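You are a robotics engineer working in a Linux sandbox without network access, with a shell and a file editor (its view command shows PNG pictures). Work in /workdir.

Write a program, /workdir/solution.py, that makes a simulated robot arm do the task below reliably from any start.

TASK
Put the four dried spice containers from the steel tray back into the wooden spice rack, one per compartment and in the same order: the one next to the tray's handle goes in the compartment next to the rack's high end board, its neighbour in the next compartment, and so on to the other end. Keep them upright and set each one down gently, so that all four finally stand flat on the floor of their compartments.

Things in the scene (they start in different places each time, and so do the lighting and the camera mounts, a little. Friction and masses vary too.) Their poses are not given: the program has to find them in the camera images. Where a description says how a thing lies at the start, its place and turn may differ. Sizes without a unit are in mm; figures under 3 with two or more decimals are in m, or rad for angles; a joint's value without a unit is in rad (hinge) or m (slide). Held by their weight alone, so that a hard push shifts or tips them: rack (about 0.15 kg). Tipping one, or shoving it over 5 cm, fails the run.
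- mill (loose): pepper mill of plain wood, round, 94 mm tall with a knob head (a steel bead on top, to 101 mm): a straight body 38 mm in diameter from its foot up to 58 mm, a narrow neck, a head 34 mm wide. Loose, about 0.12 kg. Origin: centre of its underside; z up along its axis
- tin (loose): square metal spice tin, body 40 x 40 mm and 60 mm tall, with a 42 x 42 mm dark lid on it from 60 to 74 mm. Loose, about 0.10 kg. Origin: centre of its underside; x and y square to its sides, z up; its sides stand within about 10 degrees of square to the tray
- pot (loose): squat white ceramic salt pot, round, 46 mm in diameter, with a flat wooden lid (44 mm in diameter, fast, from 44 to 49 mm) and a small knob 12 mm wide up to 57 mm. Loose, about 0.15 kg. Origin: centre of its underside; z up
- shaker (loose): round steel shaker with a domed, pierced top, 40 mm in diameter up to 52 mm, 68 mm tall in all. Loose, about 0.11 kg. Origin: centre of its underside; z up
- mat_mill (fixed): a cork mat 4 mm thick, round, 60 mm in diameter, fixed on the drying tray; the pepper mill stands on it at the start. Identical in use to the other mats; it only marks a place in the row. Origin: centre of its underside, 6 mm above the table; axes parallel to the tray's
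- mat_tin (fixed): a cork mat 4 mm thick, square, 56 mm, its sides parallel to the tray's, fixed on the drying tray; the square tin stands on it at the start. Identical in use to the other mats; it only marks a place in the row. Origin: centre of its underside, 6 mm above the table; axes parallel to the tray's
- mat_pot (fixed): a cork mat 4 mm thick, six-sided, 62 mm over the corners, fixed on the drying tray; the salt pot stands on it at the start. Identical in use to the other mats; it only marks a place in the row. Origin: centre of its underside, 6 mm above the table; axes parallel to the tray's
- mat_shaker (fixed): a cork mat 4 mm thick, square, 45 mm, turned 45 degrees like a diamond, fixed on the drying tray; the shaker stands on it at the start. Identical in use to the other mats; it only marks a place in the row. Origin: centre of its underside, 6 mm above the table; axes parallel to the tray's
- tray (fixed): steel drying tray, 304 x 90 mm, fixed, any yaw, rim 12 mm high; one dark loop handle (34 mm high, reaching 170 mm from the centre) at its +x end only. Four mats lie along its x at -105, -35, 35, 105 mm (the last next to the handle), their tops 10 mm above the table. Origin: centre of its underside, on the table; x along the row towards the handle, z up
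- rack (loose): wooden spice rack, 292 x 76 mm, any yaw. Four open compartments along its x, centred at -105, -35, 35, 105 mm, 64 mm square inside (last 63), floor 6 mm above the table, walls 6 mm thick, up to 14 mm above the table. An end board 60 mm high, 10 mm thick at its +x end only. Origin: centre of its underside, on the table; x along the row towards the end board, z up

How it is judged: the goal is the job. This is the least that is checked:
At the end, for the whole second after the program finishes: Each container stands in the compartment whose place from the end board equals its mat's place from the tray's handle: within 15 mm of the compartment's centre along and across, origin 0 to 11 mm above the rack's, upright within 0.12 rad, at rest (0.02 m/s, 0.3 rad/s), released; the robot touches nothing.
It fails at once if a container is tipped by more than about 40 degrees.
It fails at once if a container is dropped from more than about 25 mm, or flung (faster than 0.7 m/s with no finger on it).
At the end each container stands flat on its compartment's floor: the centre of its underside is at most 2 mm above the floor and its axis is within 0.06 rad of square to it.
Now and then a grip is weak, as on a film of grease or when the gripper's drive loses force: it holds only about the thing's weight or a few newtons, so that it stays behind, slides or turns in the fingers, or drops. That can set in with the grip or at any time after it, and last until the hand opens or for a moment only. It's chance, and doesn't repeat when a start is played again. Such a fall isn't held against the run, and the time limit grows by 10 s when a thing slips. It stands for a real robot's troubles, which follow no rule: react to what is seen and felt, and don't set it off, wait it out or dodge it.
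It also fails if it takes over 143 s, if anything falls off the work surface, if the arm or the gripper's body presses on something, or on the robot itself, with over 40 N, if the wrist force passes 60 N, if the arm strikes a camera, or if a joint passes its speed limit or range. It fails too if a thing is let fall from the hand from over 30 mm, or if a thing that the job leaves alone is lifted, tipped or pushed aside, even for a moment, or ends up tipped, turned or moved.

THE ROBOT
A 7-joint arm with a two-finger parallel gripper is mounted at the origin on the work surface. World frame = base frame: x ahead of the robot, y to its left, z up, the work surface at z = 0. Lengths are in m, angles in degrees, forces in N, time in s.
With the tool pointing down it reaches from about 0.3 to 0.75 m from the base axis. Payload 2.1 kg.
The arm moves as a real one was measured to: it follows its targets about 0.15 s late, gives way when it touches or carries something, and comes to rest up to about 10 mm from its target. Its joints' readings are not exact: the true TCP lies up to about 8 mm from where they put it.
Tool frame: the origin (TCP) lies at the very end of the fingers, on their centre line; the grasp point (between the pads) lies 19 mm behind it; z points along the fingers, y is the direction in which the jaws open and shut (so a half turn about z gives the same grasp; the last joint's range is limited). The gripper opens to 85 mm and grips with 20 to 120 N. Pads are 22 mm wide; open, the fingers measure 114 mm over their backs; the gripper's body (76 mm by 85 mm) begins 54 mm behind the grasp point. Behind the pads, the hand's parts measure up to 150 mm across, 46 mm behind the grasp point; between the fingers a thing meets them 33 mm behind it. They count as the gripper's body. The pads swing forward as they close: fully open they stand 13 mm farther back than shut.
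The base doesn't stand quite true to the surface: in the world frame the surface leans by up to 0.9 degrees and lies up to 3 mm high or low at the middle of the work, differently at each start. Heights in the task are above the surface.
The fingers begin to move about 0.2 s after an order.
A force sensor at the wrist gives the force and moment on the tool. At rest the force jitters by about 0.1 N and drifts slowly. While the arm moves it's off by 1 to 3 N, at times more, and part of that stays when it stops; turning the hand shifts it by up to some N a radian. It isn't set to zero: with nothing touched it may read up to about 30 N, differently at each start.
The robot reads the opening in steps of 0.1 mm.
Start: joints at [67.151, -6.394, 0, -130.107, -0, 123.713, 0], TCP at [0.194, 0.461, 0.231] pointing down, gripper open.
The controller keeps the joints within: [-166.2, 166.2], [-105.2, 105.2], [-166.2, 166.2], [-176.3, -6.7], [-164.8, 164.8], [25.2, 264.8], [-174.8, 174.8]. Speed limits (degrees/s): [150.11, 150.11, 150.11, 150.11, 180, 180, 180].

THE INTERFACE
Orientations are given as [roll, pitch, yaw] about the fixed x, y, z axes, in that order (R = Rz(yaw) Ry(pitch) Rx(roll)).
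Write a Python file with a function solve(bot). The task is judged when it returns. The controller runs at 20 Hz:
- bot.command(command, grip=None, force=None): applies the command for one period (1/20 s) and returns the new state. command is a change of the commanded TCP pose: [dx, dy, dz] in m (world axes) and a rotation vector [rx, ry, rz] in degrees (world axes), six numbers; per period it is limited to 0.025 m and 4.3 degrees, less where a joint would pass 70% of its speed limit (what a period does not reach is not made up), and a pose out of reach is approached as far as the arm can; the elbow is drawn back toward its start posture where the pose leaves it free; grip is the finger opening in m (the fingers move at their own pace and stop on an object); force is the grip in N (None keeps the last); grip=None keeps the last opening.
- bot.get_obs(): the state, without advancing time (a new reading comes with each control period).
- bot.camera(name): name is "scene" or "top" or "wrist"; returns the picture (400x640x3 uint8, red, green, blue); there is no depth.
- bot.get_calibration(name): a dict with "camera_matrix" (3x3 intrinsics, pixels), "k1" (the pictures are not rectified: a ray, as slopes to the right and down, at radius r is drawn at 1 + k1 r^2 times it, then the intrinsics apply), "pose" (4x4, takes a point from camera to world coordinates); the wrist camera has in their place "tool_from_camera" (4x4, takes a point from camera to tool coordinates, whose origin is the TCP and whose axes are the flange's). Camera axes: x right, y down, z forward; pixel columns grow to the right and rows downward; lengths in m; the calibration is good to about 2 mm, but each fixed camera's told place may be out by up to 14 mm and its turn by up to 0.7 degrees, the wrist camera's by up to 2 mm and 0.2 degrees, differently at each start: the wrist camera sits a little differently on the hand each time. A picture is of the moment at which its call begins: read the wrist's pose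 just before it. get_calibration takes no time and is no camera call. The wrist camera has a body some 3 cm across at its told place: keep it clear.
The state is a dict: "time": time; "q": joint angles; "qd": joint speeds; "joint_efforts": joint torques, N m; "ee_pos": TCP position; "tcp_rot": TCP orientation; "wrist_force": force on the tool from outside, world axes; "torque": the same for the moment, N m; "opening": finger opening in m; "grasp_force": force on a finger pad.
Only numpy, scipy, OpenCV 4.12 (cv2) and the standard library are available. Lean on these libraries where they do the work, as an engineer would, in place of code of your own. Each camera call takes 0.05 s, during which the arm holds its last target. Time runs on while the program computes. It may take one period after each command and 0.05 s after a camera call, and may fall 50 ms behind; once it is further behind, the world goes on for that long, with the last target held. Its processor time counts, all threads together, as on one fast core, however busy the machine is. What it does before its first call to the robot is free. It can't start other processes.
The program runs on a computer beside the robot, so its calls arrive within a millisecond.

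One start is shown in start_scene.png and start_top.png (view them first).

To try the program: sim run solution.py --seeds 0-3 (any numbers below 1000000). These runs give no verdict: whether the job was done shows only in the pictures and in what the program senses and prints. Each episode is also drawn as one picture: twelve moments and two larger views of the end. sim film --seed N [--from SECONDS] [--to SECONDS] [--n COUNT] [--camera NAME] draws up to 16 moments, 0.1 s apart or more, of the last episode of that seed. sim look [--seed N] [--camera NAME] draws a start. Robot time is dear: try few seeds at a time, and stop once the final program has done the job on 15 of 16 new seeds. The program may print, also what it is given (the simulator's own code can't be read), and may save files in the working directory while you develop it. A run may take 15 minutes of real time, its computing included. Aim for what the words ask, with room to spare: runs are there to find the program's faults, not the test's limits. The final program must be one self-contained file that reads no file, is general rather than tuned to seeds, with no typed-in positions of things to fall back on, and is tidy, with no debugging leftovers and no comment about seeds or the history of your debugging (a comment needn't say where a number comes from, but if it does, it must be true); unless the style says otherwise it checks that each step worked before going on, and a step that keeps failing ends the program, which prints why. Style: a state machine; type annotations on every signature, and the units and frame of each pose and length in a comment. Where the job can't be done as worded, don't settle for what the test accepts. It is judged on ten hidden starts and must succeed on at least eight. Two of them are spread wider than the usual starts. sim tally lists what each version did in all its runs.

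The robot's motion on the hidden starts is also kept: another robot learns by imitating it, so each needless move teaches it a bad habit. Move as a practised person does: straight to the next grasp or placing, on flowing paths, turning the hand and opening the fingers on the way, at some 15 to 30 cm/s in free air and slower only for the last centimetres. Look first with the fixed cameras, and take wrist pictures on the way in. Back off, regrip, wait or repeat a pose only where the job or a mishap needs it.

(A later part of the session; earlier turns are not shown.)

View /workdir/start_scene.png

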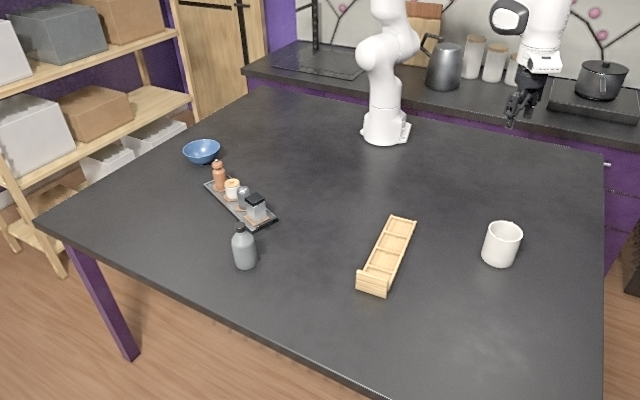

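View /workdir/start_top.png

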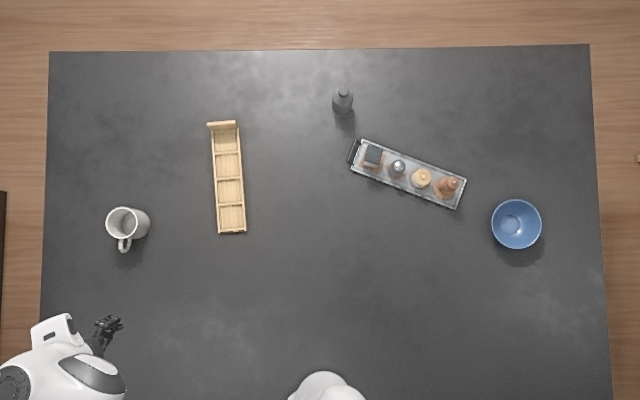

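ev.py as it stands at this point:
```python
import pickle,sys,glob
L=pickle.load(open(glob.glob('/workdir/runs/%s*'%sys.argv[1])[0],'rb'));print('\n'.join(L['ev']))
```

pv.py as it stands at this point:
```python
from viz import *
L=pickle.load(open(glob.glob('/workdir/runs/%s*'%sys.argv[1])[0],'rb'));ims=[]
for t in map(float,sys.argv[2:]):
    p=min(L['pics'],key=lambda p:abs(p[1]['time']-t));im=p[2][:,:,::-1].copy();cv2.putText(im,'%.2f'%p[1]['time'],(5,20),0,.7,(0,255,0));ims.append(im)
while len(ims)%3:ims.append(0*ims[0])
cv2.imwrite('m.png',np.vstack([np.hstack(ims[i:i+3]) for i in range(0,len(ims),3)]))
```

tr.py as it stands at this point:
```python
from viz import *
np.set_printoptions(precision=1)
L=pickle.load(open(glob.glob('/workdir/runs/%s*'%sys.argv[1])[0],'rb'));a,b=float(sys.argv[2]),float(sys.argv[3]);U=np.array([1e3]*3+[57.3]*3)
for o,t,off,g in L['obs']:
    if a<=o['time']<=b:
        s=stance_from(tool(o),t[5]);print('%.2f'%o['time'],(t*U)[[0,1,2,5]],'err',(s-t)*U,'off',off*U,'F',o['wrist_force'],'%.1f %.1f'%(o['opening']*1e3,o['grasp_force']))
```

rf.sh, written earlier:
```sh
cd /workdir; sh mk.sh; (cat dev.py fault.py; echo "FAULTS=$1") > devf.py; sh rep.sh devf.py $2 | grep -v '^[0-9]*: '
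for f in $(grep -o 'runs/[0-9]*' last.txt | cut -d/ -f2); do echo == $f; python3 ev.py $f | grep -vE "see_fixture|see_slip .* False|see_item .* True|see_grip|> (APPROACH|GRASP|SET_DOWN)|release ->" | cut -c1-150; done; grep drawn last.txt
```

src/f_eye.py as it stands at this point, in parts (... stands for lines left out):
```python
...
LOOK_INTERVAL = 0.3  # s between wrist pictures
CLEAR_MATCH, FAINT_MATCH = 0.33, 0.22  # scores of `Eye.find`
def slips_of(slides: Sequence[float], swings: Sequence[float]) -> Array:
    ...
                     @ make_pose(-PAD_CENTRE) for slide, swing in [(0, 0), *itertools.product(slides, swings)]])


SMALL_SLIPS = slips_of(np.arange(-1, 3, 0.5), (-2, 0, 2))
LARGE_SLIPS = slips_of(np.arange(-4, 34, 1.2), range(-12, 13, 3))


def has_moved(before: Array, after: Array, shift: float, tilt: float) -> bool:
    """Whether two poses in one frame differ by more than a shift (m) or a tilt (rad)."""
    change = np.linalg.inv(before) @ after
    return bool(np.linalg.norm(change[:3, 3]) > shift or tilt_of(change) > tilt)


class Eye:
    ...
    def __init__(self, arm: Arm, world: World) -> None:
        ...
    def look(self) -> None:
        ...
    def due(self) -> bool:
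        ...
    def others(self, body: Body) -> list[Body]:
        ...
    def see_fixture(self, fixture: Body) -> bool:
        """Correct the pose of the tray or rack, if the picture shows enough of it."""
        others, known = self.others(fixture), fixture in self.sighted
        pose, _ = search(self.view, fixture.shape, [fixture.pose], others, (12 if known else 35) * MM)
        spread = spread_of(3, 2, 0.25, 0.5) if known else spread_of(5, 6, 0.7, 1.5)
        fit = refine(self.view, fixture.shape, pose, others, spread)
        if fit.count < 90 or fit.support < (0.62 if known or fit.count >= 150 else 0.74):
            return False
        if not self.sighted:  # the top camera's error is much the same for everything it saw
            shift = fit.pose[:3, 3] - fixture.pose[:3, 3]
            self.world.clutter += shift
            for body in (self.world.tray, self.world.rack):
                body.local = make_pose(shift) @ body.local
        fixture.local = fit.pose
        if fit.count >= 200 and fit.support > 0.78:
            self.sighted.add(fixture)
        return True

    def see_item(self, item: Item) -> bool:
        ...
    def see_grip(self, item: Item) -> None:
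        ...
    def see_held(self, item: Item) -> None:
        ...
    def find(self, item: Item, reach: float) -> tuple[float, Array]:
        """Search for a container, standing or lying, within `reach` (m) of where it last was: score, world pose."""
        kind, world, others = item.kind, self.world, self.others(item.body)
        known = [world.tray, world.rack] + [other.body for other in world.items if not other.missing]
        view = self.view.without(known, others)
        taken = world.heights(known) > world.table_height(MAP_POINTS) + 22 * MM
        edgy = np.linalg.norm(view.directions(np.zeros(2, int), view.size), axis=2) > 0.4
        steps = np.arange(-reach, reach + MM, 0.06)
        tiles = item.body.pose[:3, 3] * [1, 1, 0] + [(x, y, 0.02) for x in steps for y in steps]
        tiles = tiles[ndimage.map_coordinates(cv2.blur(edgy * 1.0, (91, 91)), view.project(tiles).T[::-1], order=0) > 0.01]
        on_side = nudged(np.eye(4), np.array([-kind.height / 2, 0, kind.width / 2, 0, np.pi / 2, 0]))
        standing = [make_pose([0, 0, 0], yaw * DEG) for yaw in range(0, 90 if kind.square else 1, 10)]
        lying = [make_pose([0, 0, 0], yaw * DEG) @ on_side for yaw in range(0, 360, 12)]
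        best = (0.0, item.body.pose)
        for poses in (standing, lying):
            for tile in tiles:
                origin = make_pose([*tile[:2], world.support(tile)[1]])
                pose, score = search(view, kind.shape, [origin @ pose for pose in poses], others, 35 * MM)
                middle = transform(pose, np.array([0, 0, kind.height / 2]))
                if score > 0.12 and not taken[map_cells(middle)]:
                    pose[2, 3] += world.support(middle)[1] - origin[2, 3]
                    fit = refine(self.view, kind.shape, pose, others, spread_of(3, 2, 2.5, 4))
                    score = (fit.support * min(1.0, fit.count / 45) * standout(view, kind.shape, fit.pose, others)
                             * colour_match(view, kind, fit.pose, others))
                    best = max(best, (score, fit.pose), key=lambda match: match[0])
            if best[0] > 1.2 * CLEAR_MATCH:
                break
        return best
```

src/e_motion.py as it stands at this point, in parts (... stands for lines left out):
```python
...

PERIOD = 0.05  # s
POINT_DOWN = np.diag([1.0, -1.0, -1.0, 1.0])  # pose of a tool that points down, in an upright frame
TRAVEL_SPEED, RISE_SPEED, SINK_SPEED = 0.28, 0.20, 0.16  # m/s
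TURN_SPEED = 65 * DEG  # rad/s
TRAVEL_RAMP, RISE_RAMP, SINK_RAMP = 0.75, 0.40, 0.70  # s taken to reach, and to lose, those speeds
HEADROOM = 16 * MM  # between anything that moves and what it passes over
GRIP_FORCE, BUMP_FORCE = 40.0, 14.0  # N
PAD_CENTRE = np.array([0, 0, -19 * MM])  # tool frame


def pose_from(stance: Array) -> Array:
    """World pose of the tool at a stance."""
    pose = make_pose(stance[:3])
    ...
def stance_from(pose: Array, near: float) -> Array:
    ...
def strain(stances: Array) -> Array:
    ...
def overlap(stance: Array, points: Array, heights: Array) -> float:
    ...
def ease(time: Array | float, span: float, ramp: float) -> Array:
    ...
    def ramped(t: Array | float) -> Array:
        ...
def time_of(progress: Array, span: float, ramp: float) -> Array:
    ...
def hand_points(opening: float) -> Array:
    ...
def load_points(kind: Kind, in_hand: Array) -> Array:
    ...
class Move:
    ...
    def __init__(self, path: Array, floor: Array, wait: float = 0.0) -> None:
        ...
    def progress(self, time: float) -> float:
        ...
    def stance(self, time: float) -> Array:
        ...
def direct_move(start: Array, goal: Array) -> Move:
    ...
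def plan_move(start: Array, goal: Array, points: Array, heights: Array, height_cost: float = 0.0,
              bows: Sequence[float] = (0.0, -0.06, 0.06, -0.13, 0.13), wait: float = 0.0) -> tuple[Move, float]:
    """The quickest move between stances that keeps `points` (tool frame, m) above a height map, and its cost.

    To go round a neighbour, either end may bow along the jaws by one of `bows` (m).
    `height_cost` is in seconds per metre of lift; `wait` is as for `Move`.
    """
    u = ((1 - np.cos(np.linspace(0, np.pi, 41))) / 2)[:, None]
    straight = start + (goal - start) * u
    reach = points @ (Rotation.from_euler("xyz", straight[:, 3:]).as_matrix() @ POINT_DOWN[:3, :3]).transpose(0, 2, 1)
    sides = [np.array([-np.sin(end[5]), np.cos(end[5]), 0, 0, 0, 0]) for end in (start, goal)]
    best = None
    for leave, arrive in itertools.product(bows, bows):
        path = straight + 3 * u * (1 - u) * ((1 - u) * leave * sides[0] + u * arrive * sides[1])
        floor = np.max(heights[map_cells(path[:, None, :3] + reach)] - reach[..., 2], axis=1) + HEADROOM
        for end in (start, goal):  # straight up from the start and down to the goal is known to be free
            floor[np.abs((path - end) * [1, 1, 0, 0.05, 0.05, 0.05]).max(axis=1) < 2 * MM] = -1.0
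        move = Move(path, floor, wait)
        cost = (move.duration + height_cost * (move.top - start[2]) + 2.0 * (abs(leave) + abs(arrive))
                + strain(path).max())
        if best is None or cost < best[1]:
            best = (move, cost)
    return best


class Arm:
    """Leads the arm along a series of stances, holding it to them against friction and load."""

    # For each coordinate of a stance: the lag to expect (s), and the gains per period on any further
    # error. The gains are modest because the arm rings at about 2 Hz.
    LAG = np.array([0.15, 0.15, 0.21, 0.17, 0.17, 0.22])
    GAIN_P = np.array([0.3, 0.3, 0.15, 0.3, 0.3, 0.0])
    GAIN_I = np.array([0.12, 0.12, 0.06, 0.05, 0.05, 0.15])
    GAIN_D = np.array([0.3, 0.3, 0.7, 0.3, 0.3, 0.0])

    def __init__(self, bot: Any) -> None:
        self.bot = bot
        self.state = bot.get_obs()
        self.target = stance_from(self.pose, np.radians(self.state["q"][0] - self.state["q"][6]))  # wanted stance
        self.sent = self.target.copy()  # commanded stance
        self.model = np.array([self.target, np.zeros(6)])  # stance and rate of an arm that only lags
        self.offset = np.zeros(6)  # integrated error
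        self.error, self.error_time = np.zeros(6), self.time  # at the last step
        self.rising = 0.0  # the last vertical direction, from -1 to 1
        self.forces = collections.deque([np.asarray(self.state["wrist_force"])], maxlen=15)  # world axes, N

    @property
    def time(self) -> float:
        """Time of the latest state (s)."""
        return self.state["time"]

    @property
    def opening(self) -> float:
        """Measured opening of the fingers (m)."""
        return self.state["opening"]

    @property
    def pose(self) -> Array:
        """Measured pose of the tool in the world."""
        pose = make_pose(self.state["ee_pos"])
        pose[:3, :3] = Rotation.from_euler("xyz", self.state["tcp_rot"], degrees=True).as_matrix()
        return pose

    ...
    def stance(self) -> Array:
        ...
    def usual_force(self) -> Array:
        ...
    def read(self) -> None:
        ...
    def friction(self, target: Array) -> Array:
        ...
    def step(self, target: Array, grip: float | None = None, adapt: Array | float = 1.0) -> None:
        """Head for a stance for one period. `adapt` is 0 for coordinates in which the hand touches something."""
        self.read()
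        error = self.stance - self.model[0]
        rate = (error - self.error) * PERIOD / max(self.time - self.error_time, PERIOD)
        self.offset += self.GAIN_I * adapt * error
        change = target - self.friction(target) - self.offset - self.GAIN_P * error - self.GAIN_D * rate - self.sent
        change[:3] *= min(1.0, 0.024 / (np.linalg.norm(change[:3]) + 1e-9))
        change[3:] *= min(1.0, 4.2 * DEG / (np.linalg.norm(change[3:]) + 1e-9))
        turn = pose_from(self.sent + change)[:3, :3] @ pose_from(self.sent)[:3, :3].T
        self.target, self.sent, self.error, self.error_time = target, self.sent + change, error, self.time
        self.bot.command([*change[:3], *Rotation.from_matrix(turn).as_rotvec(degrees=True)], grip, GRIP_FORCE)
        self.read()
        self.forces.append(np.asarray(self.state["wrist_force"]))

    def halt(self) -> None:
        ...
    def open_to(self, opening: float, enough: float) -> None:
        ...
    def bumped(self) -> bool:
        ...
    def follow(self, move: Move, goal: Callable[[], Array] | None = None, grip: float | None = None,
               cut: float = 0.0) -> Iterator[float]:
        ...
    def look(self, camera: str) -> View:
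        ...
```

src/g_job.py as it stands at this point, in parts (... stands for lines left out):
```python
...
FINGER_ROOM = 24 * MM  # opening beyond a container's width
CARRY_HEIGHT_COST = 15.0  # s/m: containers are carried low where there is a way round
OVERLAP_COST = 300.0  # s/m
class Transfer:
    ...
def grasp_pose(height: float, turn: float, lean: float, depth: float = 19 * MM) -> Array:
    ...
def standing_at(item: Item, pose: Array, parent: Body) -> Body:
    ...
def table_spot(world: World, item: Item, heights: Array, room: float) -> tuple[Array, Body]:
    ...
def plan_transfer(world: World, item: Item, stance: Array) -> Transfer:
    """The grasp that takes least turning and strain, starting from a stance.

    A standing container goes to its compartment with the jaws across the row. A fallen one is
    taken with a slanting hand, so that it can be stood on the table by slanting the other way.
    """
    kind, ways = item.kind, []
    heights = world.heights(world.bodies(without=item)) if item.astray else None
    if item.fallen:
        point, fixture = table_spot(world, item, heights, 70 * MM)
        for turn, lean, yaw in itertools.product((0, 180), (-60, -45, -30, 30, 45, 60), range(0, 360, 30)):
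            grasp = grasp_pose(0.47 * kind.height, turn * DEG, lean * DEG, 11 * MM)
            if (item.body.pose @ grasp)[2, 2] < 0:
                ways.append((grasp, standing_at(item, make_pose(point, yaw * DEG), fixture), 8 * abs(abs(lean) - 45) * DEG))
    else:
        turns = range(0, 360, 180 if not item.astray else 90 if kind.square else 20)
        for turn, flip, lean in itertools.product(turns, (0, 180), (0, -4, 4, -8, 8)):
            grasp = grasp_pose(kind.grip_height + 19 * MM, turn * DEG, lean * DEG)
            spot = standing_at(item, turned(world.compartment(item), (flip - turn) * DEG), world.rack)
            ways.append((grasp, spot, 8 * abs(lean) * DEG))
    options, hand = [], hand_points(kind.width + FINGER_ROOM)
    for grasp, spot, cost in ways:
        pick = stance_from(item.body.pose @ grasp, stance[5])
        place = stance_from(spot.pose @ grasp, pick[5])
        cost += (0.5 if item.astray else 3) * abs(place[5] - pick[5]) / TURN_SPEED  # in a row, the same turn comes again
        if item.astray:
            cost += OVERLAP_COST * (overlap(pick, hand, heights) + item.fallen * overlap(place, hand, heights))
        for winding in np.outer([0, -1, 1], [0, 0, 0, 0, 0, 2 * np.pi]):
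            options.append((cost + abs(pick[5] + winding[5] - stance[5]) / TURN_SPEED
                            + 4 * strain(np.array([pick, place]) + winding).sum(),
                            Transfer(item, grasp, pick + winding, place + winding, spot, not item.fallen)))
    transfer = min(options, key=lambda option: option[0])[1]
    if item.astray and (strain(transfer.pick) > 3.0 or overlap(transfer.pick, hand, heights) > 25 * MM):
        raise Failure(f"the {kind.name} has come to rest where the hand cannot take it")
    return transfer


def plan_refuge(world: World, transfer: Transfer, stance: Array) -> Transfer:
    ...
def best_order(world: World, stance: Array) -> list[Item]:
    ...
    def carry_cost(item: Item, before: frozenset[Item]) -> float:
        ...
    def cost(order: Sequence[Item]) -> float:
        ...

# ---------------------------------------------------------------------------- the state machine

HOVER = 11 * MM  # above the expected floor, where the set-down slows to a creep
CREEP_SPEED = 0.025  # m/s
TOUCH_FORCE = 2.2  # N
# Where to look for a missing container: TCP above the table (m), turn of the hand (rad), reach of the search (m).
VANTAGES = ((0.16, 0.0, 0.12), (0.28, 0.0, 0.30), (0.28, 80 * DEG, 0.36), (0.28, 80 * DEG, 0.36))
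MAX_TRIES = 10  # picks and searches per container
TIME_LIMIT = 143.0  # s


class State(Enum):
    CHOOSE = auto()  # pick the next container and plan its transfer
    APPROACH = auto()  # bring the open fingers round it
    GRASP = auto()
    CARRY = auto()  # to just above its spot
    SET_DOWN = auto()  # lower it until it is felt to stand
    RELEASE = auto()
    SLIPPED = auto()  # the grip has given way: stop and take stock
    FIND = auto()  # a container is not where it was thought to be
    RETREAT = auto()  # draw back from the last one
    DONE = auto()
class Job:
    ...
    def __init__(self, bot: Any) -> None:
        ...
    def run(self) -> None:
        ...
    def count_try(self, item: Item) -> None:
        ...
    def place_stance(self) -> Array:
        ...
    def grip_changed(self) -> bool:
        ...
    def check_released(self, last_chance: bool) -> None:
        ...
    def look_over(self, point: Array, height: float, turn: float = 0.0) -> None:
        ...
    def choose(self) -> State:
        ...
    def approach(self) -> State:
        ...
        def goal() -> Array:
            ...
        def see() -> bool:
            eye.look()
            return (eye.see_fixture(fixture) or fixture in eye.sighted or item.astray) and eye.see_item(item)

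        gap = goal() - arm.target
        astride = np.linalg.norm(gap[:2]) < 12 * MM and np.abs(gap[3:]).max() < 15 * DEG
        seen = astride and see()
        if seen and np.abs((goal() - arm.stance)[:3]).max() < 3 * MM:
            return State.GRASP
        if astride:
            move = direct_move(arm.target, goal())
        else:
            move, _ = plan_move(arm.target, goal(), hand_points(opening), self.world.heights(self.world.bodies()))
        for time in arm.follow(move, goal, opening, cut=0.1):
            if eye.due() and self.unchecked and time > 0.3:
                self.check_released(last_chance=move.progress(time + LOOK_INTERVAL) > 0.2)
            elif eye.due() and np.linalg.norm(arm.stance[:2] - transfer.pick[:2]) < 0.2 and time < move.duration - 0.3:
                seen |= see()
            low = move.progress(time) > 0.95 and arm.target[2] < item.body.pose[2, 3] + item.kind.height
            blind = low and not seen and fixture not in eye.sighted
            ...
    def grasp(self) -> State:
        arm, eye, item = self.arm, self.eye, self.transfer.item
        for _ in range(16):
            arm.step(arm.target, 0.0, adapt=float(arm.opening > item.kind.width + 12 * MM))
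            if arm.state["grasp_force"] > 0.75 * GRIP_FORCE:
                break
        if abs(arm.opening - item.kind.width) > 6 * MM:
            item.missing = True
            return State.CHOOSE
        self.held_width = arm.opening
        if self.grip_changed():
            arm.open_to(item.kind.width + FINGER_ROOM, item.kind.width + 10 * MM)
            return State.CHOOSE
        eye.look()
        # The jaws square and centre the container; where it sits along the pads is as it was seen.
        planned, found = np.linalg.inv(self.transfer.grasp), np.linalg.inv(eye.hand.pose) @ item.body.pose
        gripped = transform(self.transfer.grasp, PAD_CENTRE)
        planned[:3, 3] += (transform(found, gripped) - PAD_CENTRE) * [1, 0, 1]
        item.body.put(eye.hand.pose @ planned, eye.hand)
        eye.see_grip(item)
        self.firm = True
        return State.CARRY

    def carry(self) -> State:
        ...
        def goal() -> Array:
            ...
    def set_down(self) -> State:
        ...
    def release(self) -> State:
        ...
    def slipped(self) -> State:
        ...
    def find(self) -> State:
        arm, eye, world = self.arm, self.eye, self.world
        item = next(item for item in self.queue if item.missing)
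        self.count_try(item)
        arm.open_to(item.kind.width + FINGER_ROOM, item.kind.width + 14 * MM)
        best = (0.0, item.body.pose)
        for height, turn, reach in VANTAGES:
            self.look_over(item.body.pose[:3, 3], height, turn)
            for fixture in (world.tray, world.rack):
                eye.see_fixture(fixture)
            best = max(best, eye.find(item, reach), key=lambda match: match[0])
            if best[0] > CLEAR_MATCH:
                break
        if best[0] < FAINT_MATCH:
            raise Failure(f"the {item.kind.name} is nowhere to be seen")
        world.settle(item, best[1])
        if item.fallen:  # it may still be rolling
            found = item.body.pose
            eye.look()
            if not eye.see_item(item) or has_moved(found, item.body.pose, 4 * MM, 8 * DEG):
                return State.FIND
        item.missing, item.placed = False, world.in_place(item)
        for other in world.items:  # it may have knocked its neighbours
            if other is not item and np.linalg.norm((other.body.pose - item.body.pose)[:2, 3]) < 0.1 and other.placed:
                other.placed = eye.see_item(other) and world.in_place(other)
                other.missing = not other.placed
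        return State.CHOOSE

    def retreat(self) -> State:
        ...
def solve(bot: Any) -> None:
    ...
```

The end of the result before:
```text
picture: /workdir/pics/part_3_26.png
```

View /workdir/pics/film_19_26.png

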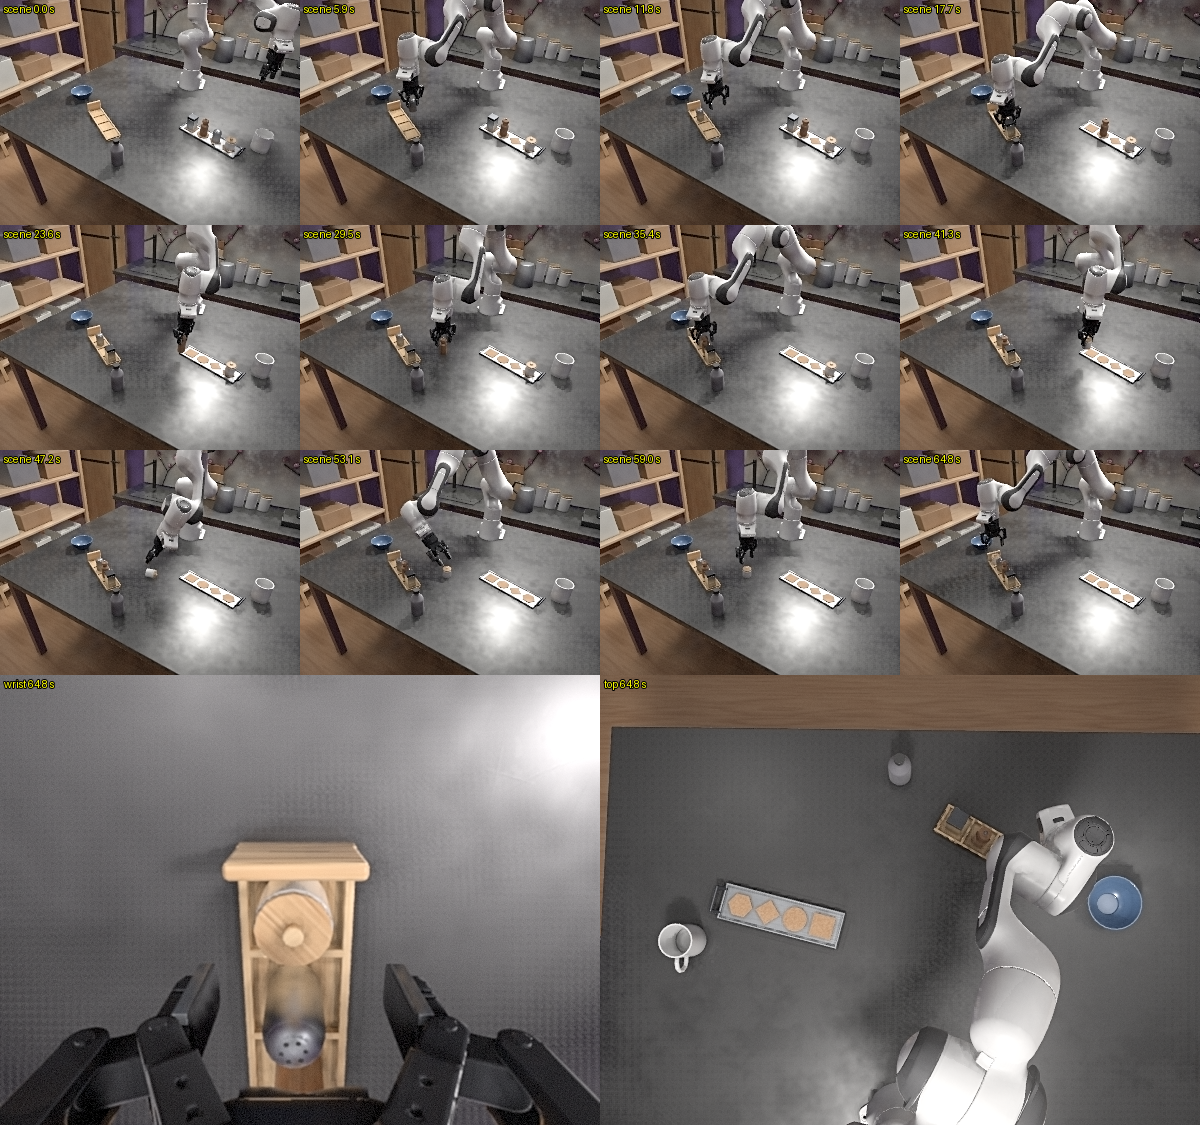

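```bash
cd /workdir && sh rf.sh "dict(tin=(.5,.008,.6),shaker=(.6,.008,.6))" 41
```

```text
seed 41: stopped at 27.62 s: the arm or the gripper's body pressed on something with over 40 N (gripper body on tin_c1) (27.62 s, 2.05 s of it while the program computed)
  peaks (forces smoothed over 0.04 s; joint_speed as a share of its limit): {'wrist_N': 7.97, 'joint_speed': 0.61}
    [('pot', 1, False, [1.6, -0.1]), ('mill', 0, False, [325.9, 206.8]), ('shaker', 0, False, [267.5, 275.8]), ('tin', 5, False, [31.7, 1.0])] t=27.6
    /workdir/runs/22944703.pkl
1 run
== 22944703
3.92 grasp -> CARRY tin 3 miss [ 3.   3.7  1.1  0.3 -0.6 -0.3] op 41.5 local [ -1.4  -0.7  31.1 180.    0.    0. ]
5.47 FAULT
5.72 carry -> SLIPPED tin 3 miss [-10.   33.8   0.5   0.1   1.   10.8] op 47.5 inrack [ 77.3 170.   90.8  -0.1   1.1  34. ]
6.62 set_down -> SLIPPED tin 3 miss [ 0.  -0.7 16.3 -0.2  0.3 -1.2] op 0.5 inrack [ 51.4 132.4  48.8  -0.2   0.3  22.8]
6.92 slipped -> CHOOSE tin 3 miss [ 0.2 -0.9 -0.9 -0.1  0.1 -0.9] op 0.0 local [-137.7  118.7   52.5    0.2    0.8 -117. ]
6.92 choose -> FIND tin 3 miss [ 0.2 -0.9 -0.9 -0.1  0.1 -0.9] op 0.0 local [-137.7  118.7   52.5    0.2    0.8 -117. ]
9.03     find tin ('0.54', array([ 583. , -148. ,    8.4,    0. ,    0.9,   54.2])) 0.00 7 [-136.9  -24.7    8.7    0.8    0.2  -57.1] 803ms 
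9.03 find -> CHOOSE tin 3 miss [-0.1 -0.1 -1.3 -0.1 -0.5 -0.2] op 66.0 local [ 87.6 117.7   0.5   0.3  -0.2  17.7]
10.42     see_item tin False 0.29 112 [ 73.6 120.6   0.5   0.3  -0.3  19.3] 11ms 
10.72     see_item tin False 0.26 133 [ 79.9 121.6   0.7   0.3  -0.3  19. ] 11ms 
11.47 grasp -> CARRY tin 3 miss [-0.9  0.1  4.9 -0.1  0.1  0.4] op 38.3 local [  0.5   0.   35.3 180.    0.    0. ]
14.02 set_down -> RELEASE tin 3 miss [ 0.4 -0.2  4.5  0.2  0.5 -0.2] op 38.3 inrack [-0.2 -0.5  4.8  0.2  0.5 -0.2]
14.62     see_item tin False 0.38 133 [98.  -6.9  5.6  0.   0.1 -1.6] 11ms 
14.92     see_item tin False 0.31 131 [110.2  -6.8   5.8   0.    0.1  -1.5] 11ms 
15.22     see_item tin False 0.47 131 [104.2  -5.3   5.8   0.    0.   -0.6] 12ms 
15.52     see_item pot False 0.00 5 [-105.    0.   10.    0.    0.   -0.] 4ms 
15.82     see_item pot False 0.96 28 [-101.5   -3.9   10.    -0.     0.     0. ] 7ms 
17.67 grasp -> CARRY pot 0 miss [ 0.9 -1.9  3.   0.2  0.4  0.5] op 44.7 local [  2.1  -1.1  20.4 180.    0.    0. ]
21.52 set_down -> RELEASE pot 0 miss [ 1.2  0.9 11.  -0.3 -0.5 -0.6] op 44.7 inrack [ 1.6 -0.1  0.3 -0.3 -0.5 -0.6]
21.77 choose -> FIND pot 0 miss [ 2.4  0.4  1.7 -0.4 -0.7 -0.4] op 50.5 local [-103.4   -0.1    6.    -0.     0.    -0.6]
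24.17     find tin ('0.61', array([ 691.1, -212.1,   39.4, -169. ,   88.6,   48. ])) 0.00 72 [312.7 -59.8  19.8 -76.9  87.4  79.9] 2705ms 
25.45 find -> CHOOSE pot 0 miss [ 2.6 -2.1 -1.9  0.2 -0.1 -0.3] op 66.0 local [-103.4   -0.1    6.    -0.     0.    -0.6]
26.05     see_item pot False 0.00 0 [-103.4   -0.1    6.    -0.     0.    -0.6] 3ms 
26.95     see_item tin False 0.44 133 [ 141.7    0.6   30.2 -128.    86.7   52.1] 15ms 
seed 41 drawn, picture: /workdir/pics/film_20_41.png
```

```bash
cd /workdir && python3 ev.py 22944703 | sed -n '/^9.03/,/^15/p' | cut -c1-170| grep -v see_held; python3 pv.py 22944703 8.2 9.5 10.1 10.7 11.4 14.6 15.2 21.6 26.9; python3 tr.py 22944703 26.5 28
```

View /workdir/m.png

```text
9.03     see_fixture tray True 0.93 243 [675.4  78.    7.   -0.6   0.6 117.1] 23ms 
9.03     see_fixture rack True 0.74 105 [ 582.4 -294.7    8.8   -0.4    0.1   36.4] 15ms 
9.03     find tin ('0.54', array([ 583. , -148. ,    8.4,    0. ,    0.9,   54.2])) 0.00 7 [-136.9  -24.7    8.7    0.8    0.2  -57.1] 803ms 
9.03 find -> CHOOSE tin 3 miss [-0.1 -0.1 -1.3 -0.1 -0.5 -0.2] op 66.0 local [ 87.6 117.7   0.5   0.3  -0.2  17.7]
9.03 choose -> APPROACH tin 3 miss [-0.1 -0.1 -1.3 -0.1 -0.5 -0.2] op 66.0 local [ 87.6 117.7   0.5   0.3  -0.2  17.7]
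9.52     see_fixture rack True 0.75 106 [ 581.9 -294.    10.    -0.9    0.    36.1] 11ms 
9.52     see_item tin True 0.72 67 [ 87.7 116.8   0.4   0.3  -0.2  18.2] 7ms 
9.82     see_fixture rack False 0.72 108 [ 581.8 -293.6    9.9   -1.2   -0.2   35.9] 19ms 
9.82     see_item tin True 0.73 90 [ 85.3 123.5   0.6   0.3  -0.3  18.9] 11ms 
10.12     see_fixture rack True 0.74 179 [ 581.1 -294.    13.2   -1.     0.    36.3] 24ms 
10.12     see_item tin True 0.65 83 [ 81.8 120.5   0.8   0.3  -0.2  18.3] 11ms 
10.42     see_fixture rack True 0.69 252 [ 581.5 -294.1   12.7   -1.3    0.2   36.2] 31ms 
10.42     see_item tin False 0.29 112 [ 73.6 120.6   0.5   0.3  -0.3  19.3] 11ms 
10.72     see_fixture rack True 0.76 215 [ 582.2 -293.9   12.1   -1.9    0.2   36.4] 28ms 
10.72     see_item tin False 0.26 133 [ 79.9 121.6   0.7   0.3  -0.3  19. ] 11ms 
11.07 approach -> GRASP tin 3 miss [-3.5  0.2  6.2  0.   0.3  0.4] op 66.0 local [ 81.8 120.5   0.8   0.3  -0.2  18.3]
11.47     see_grip tin None 0.41 76 [  2.4   0.   35.2 180.    0.    0. ] 15ms 
11.47 grasp -> CARRY tin 3 miss [-0.9  0.1  4.9 -0.1  0.1  0.4] op 38.3 local [  0.5   0.   35.3 180.    0.    0. ]
11.92     see_fixture rack True 0.74 185 [ 582.4 -293.4   12.3   -1.9    0.1   36.3] 32ms 
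12.22     see_fixture rack True 0.72 252 [ 581.9 -294.2   12.1   -2.1    0.3   36.3] 28ms 
12.52     see_fixture rack True 0.78 262 [ 582.2 -294.6   11.3   -2.6    0.5   36.2] 19ms 
12.82     see_fixture rack True 0.67 218 [ 582.1 -293.5   14.    -2.6    0.5   36.1] 27ms 
13.12     see_fixture rack True 0.69 212 [ 582.3 -293.2   14.3   -2.6    0.5   36.2] 20ms 
13.42     see_fixture rack True 0.71 207 [ 582.2 -293.1   13.9   -2.6    0.5   36.2] 23ms 
13.62 carry -> SET_DOWN tin 3 miss [ 0.  -1.4  3.2  0.1  0.9 -0.1] op 38.3 inrack [-1.5 -1.8 15.2  0.2  0.9 -0.1]
14.02 set_down -> RELEASE tin 3 miss [ 0.4 -0.2  4.5  0.2  0.5 -0.2] op 38.3 inrack [-0.2 -0.5  4.8  0.2  0.5 -0.2]
14.32 release -> CHOOSE tin 3 miss [ 0.6  0.2  0.8  0.3  0.3 -0.2] op 51.5 local [104.8  -0.5   6.    0.    0.   -0.2]
14.32 choose -> APPROACH pot 0 miss [ 0.6  0.2  0.8  0.3  0.3 -0.2] op 51.5 local [-105.    0.   10.    0.    0.    0.]
14.62     see_fixture rack True 0.64 225 [ 582.1 -292.6   12.3   -2.6    0.6   36.3] 15ms 
14.62     see_item tin False 0.38 133 [98.  -6.9  5.6  0.   0.1 -1.6] 11ms 
14.92     see_fixture rack True 0.64 252 [ 581.7 -293.3   12.5   -2.6    0.6   36.2] 24ms 
14.92     see_item tin False 0.31 131 [110.2  -6.8   5.8   0.    0.1  -1.5] 11ms 
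15.22     see_fixture rack True 0.63 261 [ 581.9 -293.4   13.3   -2.6    0.7   36.3] 27ms 
26.50 [ 669.7 -223.   108.    37.1] err [-5.6  1.2 15.1  1.3 10.3 -0.9] off [ 671.5 -220.9  113.2   -1.5  -39.6   37.6] F [-4.9 -0.3  3.9] 66.0 0.0
26.55 [ 669.8 -223.8   99.9   37. ] err [-9.   0.6 18.3  1.1 10.  -0.7] off [ 674.3 -220.6  104.7   -1.5  -42.2   37.6] F [-4.4  0.8  5.8] 66.0 0.0
26.60 [ 669.9 -224.5   91.8   36.9] err [-10.4   1.9  21.8   1.1   9.1  -0.5] off [ 675.9 -221.4   95.2   -1.5  -44.3   37.7] F [-4.4  1.4  6.5] 66.0 0.0
26.65 [ 669.9 -225.1   83.7   36.9] err [-10.5   4.   24.5   1.    7.8  -0.3] off [ 677.  -223.    86.6   -1.6  -45.6   37.7] F [-3.9  1.7  6.8] 66.0 0.0
26.75 [ 670.  -225.9   68.    36.9] err [-9.7  7.1 24.4  0.8  5.3 -0. ] off [ 677.7 -226.1   72.    -1.5  -47.2   37.8] F [-2.4  2.4  5.5] 66.0 0.0
26.80 [ 669.6 -226.    60.4   37. ] err [-9.3  7.1 23.2  0.7  4.4 -0.1] off [ 678.2 -226.9   66.5   -1.5  -47.7   37.9] F [-4.   2.8  5.1] 66.0 0.0
26.85 [ 669.2 -226.    53.4   37.1] err [-8.6  6.7 22.2  0.6  3.5 -0.1] off [ 679.2 -227.5   60.    -1.5  -48.1   38. ] F [-3.9  2.4  4.7] 66.0 0.0
26.90 [ 668.9 -226.    47.2   37.2] err [-7.6  5.9 21.   0.5  2.6 -0.1] off [ 679.7 -228.1   53.6   -1.4  -48.3   38.1] F [-3.4  1.7  4.7] 66.0 0.0
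26.95 [ 668.7 -225.9   42.    37.3] err [-6.4  5.  19.6  0.5  1.8  0. ] off [ 680.1 -228.4   48.3   -1.4  -48.3   38.1] F [-4.3  1.8  4.7] 66.0 0.0
27.05 [ 668.6 -225.9   34.5   37.3] err [-3.3  3.3 16.3  0.4  0.8  0.3] off [ 679.6 -228.3   40.4   -1.4  -48.1   38.1] F [-3.6  1.3  4.7] 66.0 0.0
27.10 [ 668.8 -225.6   32.    37.4] err [-1.8  2.6 15.   0.3  0.5  0.3] off [ 679.6 -228.2   37.9   -1.3  -48.2   38.1] F [-3.5  1.3  5. ] 66.0 0.0
27.15 [ 669.1 -225.3   30.3   37.5] err [-0.7  2.2 13.4  0.2  0.4  0.3] off [ 679.3 -228.2   35.6   -1.2  -48.2   38.1] F [-3.4  1.2  5.3] 66.0 0.0
27.20 [ 669.2 -225.1   29.2   37.5] err [ 0.1  2.3 11.5  0.1  0.4  0.3] off [ 678.7 -228.1   34.7   -1.1  -48.2   38.1] F [-2.9  1.8  5.5] 66.0 0.0
27.25 [ 669.4 -225.    28.7   37.6] err [0.6 2.7 9.5 0.1 0.3 0.4] off [ 678.1 -228.3   34.4   -0.9  -48.1   38.1] F [-2.8  2.1  5.4] 66.0 0.0
27.30 [ 669.4 -225.    28.7   37.6] err [0.9 3.1 7.6 0.2 0.3 0.4] off [ 677.9 -228.8   34.4   -0.9  -48.1   38. ] F [-3.4  1.8  5.3] 66.0 0.0
27.35 [ 669.4 -225.    28.7   37.6] err [1.1 3.1 6.5 0.2 0.2 0.4] off [ 677.9 -229.3   34.3   -1.   -48.2   37.9] F [-3.7  1.7  5.4] 66.0 0.0
27.40 [ 669.4 -225.    28.7   37.6] err [1.3 2.7 6.1 0.2 0.2 0.3] off [ 677.7 -229.5   33.9   -1.   -48.2   37.8] F [-3.5  1.9  5.6] 66.0 0.0
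27.45 [ 669.4 -225.    28.7   37.6] err [1.5 2.2 6.3 0.2 0.2 0.3] off [ 677.5 -229.6   33.3   -1.   -48.2   37.8] F [-3.5  1.6  6. ] 66.0 0.0
27.50 [ 669.4 -225.    28.7   37.6] err [1.6 1.4 6.6 0.1 0.2 0.3] off [ 677.3 -229.6   32.7   -1.   -48.2   37.7] F [-3.2  1.7  6.3] 60.1 0.0
27.55 [ 669.4 -225.    28.7   37.6] err [1.6 0.9 6.7 0.1 0.2 0.3] off [ 677.  -229.5   32.4   -0.9  -48.2   37.7] F [-3.5  1.8  5.9] 52.9 0.0
27.60 [ 669.4 -225.    28.7   37.6] err [1.6 0.6 6.7 0.  0.2 0.3] off [ 677.1 -229.5   32.6   -0.9  -48.2   37.7] F [-3.4  1.7  6.3] 45.4 0.0
```

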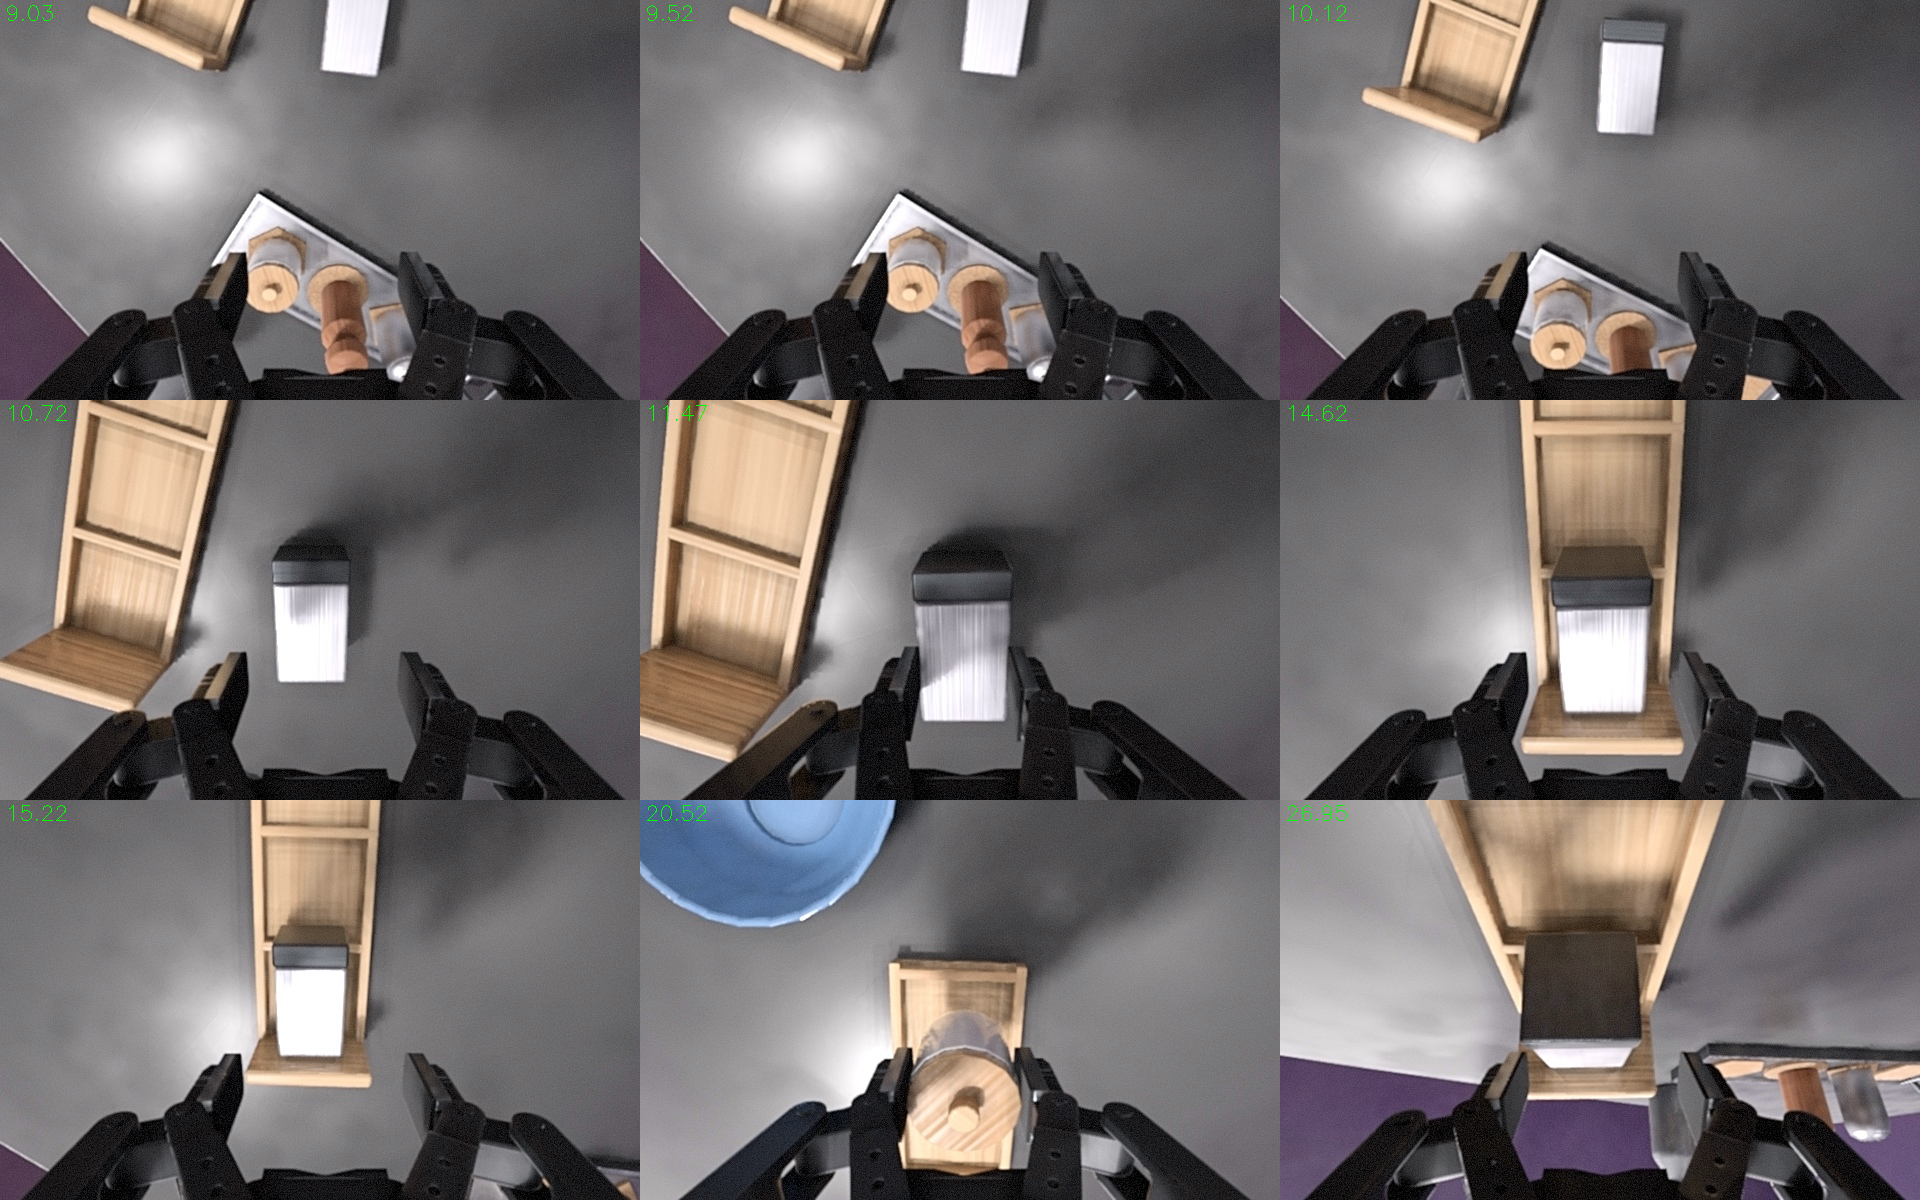

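```bash
cd /workdir && python3 - <<'E'
def sub(s,a,b):
    assert s.count(a)==1,(s.count(a),a);return s.replace(a,b)
def between(s,a,b):return s[s.index(a):s.index(b,s.index(a))]
p='src/a_head.py';s=open(p).read()
s=sub(s,"def wrap(",'''def levelled(pose: Array, most: float) -> Array:
    """The pose with its tilt cut to at most `most` (rad)."""
    axis = np.cross(pose[:3, 2], [0, 0, 1])
    return nudged(pose, np.r_[0, 0, 0, max(0.0, tilt_of(pose) - most) * axis / (np.linalg.norm(axis) + 1e-12)])


def has_moved(before: Array, after: Array, shift: float, tilt: float) -> bool:
    """Whether two poses in one frame differ by more than a shift (m) or a tilt (rad)."""
    change = np.linalg.inv(before) @ after
    return bool(np.linalg.norm(change[:3, 3]) > shift or tilt_of(change) > tilt)


def wrap(''')
open(p,'w').write(s)
p='src/f_eye.py';s=open(p).read()
s=s.replace(between(s,"def has_moved(","class Eye"),"")
s=sub(s,"fixture.local = fit.pose","fixture.local = levelled(fit.pose, 1.3 * DEG)  # the surface leans less than that")
s=sub(s,"        for poses in (standing, lying):","        for poses, weight in ((standing, 1.0), (lying, 0.9)):")
s=sub(s,"best = max(best, (score, fit.pose)","best = max(best, (weight * score, fit.pose)")
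s=sub(s,"            if best[0] > 1.2 * CLEAR_MATCH:\n                break\n","")
open(p,'w').write(s)
p='src/d_survey.py';s=open(p).read()
open(p,'w').write(s)
p='src/e_motion.py';s=open(p).read()
s=sub(s,"GRIP_FORCE, BUMP_FORCE = 40.0, 14.0  # N","GRIP_FORCE, LIGHT_GRIP_FORCE, BUMP_FORCE = 40.0, 20.0, 14.0  # N")
s=sub(s,"grip, GRIP_FORCE)","grip, self.grip_force)")
s=sub(s,"        self.rising = 0.0 ","        self.grip_force = GRIP_FORCE  # as ordered, N\n        self.rising = 0.0 ")
s=sub(s,'''    @property
    def pose(self) -> Array:
        """Measured''','''    @property
    def squeeze(self) -> float:
        """Measured force on the pads as a share of the force ordered."""
        return self.state["grasp_force"] / self.grip_force

    @property
    def pose(self) -> Array:
        """Measured''')
open(p,'w').write(s)
p='src/g_job.py';s=open(p).read()
import re
s=re.sub(r'arm\.state\["grasp_force"\] ([<>]) (0\.\d+) \* GRIP_FORCE',r'arm.squeeze \1 \2',s)
s=sub(s,"        for _ in range(16):\n","        arm.grip_force = LIGHT_GRIP_FORCE if item.astray else GRIP_FORCE  # a stray may meet the fingers' links\n        for _ in range(16):\n")
s=sub(s,"grasp_pose(0.47 * kind.height,","grasp_pose(min(kind.height - 28 * MM, 48 * MM),")
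s=sub(s,"                seen |= see()\n","                seen = see() or (seen and not item.astray)  # a stray has to look right to the last\n")
s=sub(s,"blind = low and not seen and fixture not in eye.sighted","blind = low and not seen and (item.astray or fixture not in eye.sighted)")
s=s.replace(between(s,"        best = (0.0, item.body.pose)\n        for height","        item.missing, item.placed = False"),'''        believed = item.body.pose
        best = (0.0, believed)
        for height, turn, reach in VANTAGES:
            self.look_over(believed[:3, 3], height, turn)
            for fixture in (world.tray, world.rack):
                eye.see_fixture(fixture)
            best = max(best, eye.find(item, reach), key=lambda match: match[0])
            confirmed = best[0] > FAINT_MATCH and not has_moved(believed, best[1], 12 * MM, 20 * DEG)
            if confirmed or best[0] > CLEAR_MATCH:
                break
        if best[0] < FAINT_MATCH:
            raise Failure(f"the {item.kind.name} is nowhere to be seen")
        world.settle(item, best[1])
        if not confirmed:  # it may be rolling still, or have been seen only in part
            return State.FIND
''')
s=sub(s,"VANTAGES = ((0.16, 0.0, 0.12)","VANTAGES = ((0.16, 0.0, 0.06)")
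s=sub(s,"MAX_TRIES = 10","MAX_TRIES = 15")
open(p,'w').write(s)
E
sh rf.sh "dict(tin=(.5,.008,.6),shaker=(.6,.008,.6))" 41
```

```text
seed 41: ran (43.03 s, 9.18 s of it while the program computed)
  peaks (forces smoothed over 0.04 s; joint_speed as a share of its limit): {'wrist_N': 3.01, 'joint_speed': 0.64}
    Stopped: the tin is not in its compartment after 15 tries.
    [('pot', 0, False, [384.0, 136.4]), ('mill', 0, False, [325.7, 205.4]), ('shaker', 0, False, [267.4, 274.5]), ('tin', 16, False, [11.5, 137.6])] t=41.6
    /workdir/runs/23072378.pkl
1 run
== 23072378
3.78 grasp -> CARRY tin 3 miss [ 3.   3.7  1.1  0.3 -0.6 -0.3] op 41.5 local [ -1.3  -0.6  31.1 180.    0.    0. ]
5.33 FAULT
5.58 carry -> SLIPPED tin 3 miss [-10.   33.8   0.5   0.2   1.   10.9] op 47.5 inrack [ 77.4 170.2  90.9  -0.1   1.1  34.1]
6.48 set_down -> SLIPPED tin 3 miss [ 0.1 -0.7 16.3 -0.2  0.3 -1.2] op 0.5 inrack [ 51.5 132.3  48.9  -0.2   0.3  22.9]
6.78 slipped -> CHOOSE tin 3 miss [ 0.2 -0.9 -0.9 -0.1  0.1 -0.9] op 0.0 local [-137.6  118.6   52.6    0.1    0.7 -117. ]
6.78 choose -> FIND tin 3 miss [ 0.2 -0.9 -0.9 -0.1  0.1 -0.9] op 0.0 local [-137.6  118.6   52.6    0.1    0.7 -117. ]
8.88     find tin ('0.71', array([ 587.4, -124.6,   28.3,  -25.5,   88.7, -148. ])) 0.27 174 [-178.8   58.4   19.5 -125.1   89.2  150.5] 1715ms 
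8.88 find -> FIND tin 3 miss [-0.1 -0.1 -1.3 -0.1 -0.5 -0.2] op 66.0 local [ 104.3  133.9   21.4  -16.1   88.7 -174.9]
11.03     find tin ('0.76', array([ 588.7, -123.7,   29.1, -171.5,   87. ,   66.3])) 0.15 88 [198.1 135.6  16.5  94.6  89.5  96.5] 1563ms 
11.03 find -> CHOOSE tin 3 miss [-3.8  1.5 -0.6  0.7  0.3 -0.1] op 66.0 local [ 107.5  133.2   17.9 -163.4   86.9   37.9]
13.49     see_item tin False 0.39 131 [ 130.8  138.9   16.2 -163.4   86.9   37.8] 11ms 
13.54     see_item tin False 0.34 124 [ 135.8  141.5   17.6 -163.6   86.9   38.8] 11ms 
13.89 approach -> CHOOSE tin 3 miss [ 3.9  3.2  4.9 -0.5  0.1  0.9] op 66.0 local [ 120.1  137.    15.8 -163.6   86.9   38.5]
13.89 choose -> FIND tin 3 miss [ 3.9  3.2  4.9 -0.5  0.1  0.9] op 66.0 local [ 120.1  137.    15.8 -163.6   86.9   38.5]
16.24     find tin ('0.77', array([ 588.7, -123.7,   29.4, -173.8,   86.9,   63.7])) 0.46 177 [65.4 30.9 26.7 74.6 82.3 74.7] 1227ms 
16.24 find -> FIND tin 3 miss [ 1.2 -4.9 -2.4 -0.  -0.1 -0.6] op 66.0 local [ 107.6  133.3   19.9 -161.1   86.3   39.7]
18.15     find tin ('0.76', array([ 588.8, -123.7,   29.4, -170.3,   86.8,   67.3])) 0.06 81 [197.5 123.8  16.5  88.4  88.8  87.3] 1703ms 
18.15 find -> CHOOSE tin 3 miss [-0.  -1.5 -1.5  0.2  0.8  0.1] op 66.0 local [ 107.6  133.    18.7 -159.1   86.4   42. ]
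20.70     see_item tin False 0.36 131 [ 123.4  143.8   17.9 -159.    86.4   41.4] 8ms 
20.75     see_item tin False 0.48 126 [ 126.9  144.5   19.1 -158.8   86.4   40.8] 10ms 
21.10 approach -> CHOOSE tin 3 miss [ 2.7  4.4  7.3 -0.1 -0.1  1. ] op 66.0 local [ 117.8  138.5   17.4 -158.9   86.4   41.3]
21.10 choose -> FIND tin 3 miss [ 2.7  4.4  7.3 -0.1 -0.1  1. ] op 66.0 local [ 117.8  138.5   17.4 -158.9   86.4   41.3]
23.45     find tin ('0.78', array([ 588.6, -123.4,   29.6, -163. ,   86.2,   74.6])) 0.09 82 [197.8 124.   17.3  99.3  88.3  95.7] 1507ms 
23.45 find -> FIND tin 3 miss [ 1.2 -4.7 -2.7  0.1 -0.  -0.6] op 66.0 local [ 107.4  133.4   19.8 -163.3   85.7   37.8]
25.56     find tin ('0.76', array([ 588.8, -123.7,   29.5, -168.5,   87. ,   69.1])) 0.17 111 [181.2 120.1  16.8  78.   88.9  77.1] 1659ms 
25.56 find -> CHOOSE tin 3 miss [ 0.8 -1.6 -1.9  0.   0.9  0.1] op 66.0 local [ 107.4  132.8   18.6 -158.6   86.6   42.6]
28.26     see_item tin False 0.40 131 [ 126.7  140.1   16.6 -159.    86.6   43.8] 12ms 
28.31     see_item tin False 0.40 128 [ 131.8  140.    17.9 -158.8   86.6   43.1] 11ms 
28.66 approach -> CHOOSE tin 3 miss [ 3.6  2.8  5.5 -0.4  0.8  0.9] op 66.0 local [ 119.   136.6   16.5 -158.8   86.6   43.2]
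28.66 choose -> FIND tin 3 miss [ 3.6  2.8  5.5 -0.4  0.8  0.9] op 66.0 local [ 119.   136.6   16.5 -158.8   86.6   43.2]
31.01     find tin ('0.78', array([ 588.7, -123.6,   29.5, -165.5,   86.7,   71.9])) 0.04 84 [199.  126.8  18.2  82.3  88.8  80.7] 971ms 
31.01 find -> FIND tin 3 miss [ 1.1 -4.9 -2.4  0.1 -0.  -0.6] op 66.0 local [ 107.3  133.6   20.4 -162.5   86.1   38.5]
32.91     find tin ('0.77', array([ 588.8, -123.8,   29.4, -167.9,   86.8,   69.7])) 0.15 107 [181.9 124.1  17.2 104.2  89.  103.2] 2327ms 
32.91 find -> CHOOSE tin 3 miss [-0.  -1.7 -1.6  0.1  1.   0.1] op 66.0 local [ 107.3  133.1   19.1 -159.5   86.4   41.6]
36.15     see_item tin False 0.47 133 [ 117.   137.    18.5 -159.7   86.4   42.4] 12ms 
36.20     see_item tin False 0.45 133 [ 122.   138.    16.7 -159.8   86.4   42.6] 7ms 
36.55 approach -> CHOOSE tin 3 miss [ 2.4  1.6  0.  -0.7  1.4  0.8] op 66.0 local [ 109.9  134.6   17.8 -159.6   86.4   41.8]
36.55 choose -> FIND tin 3 miss [ 2.4  1.6  0.  -0.7  1.4  0.8] op 66.0 local [ 109.9  134.6   17.8 -159.6   86.4   41.8]
38.75     find tin ('0.75', array([ 588.7, -123.5,   29. , -166.4,   86.6,   71.2])) 0.16 111 [181.8 120.   16.7 122.8  89.  122.4] 1643ms 
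38.75 find -> CHOOSE tin 3 miss [ 1.1 -5.  -2.2  0.  -0.  -0.6] op 66.0 local [ 107.7  133.1   18.7 -159.2   86.4   41.8]
41.24     see_item tin False 0.37 131 [ 119.1  142.2   17.4 -159.2   86.4   41.8] 8ms 
41.29     see_item tin False 0.32 131 [ 122.   142.9   18.5 -159.1   86.4   41.3] 11ms 
41.64 approach -> CHOOSE tin 3 miss [2.7 4.4 6.7 0.1 0.3 1.1] op 66.0 local [ 116.5  137.6   17.5 -159.    86.4   41.1]
41.64 choose -> FIND tin 3 miss [2.7 4.4 6.7 0.1 0.3 1.1] op 66.0 local [ 116.5  137.6   17.5 -159.    86.4   41.1]
seed 41 drawn, picture: /workdir/pics/film_21_41.png
```

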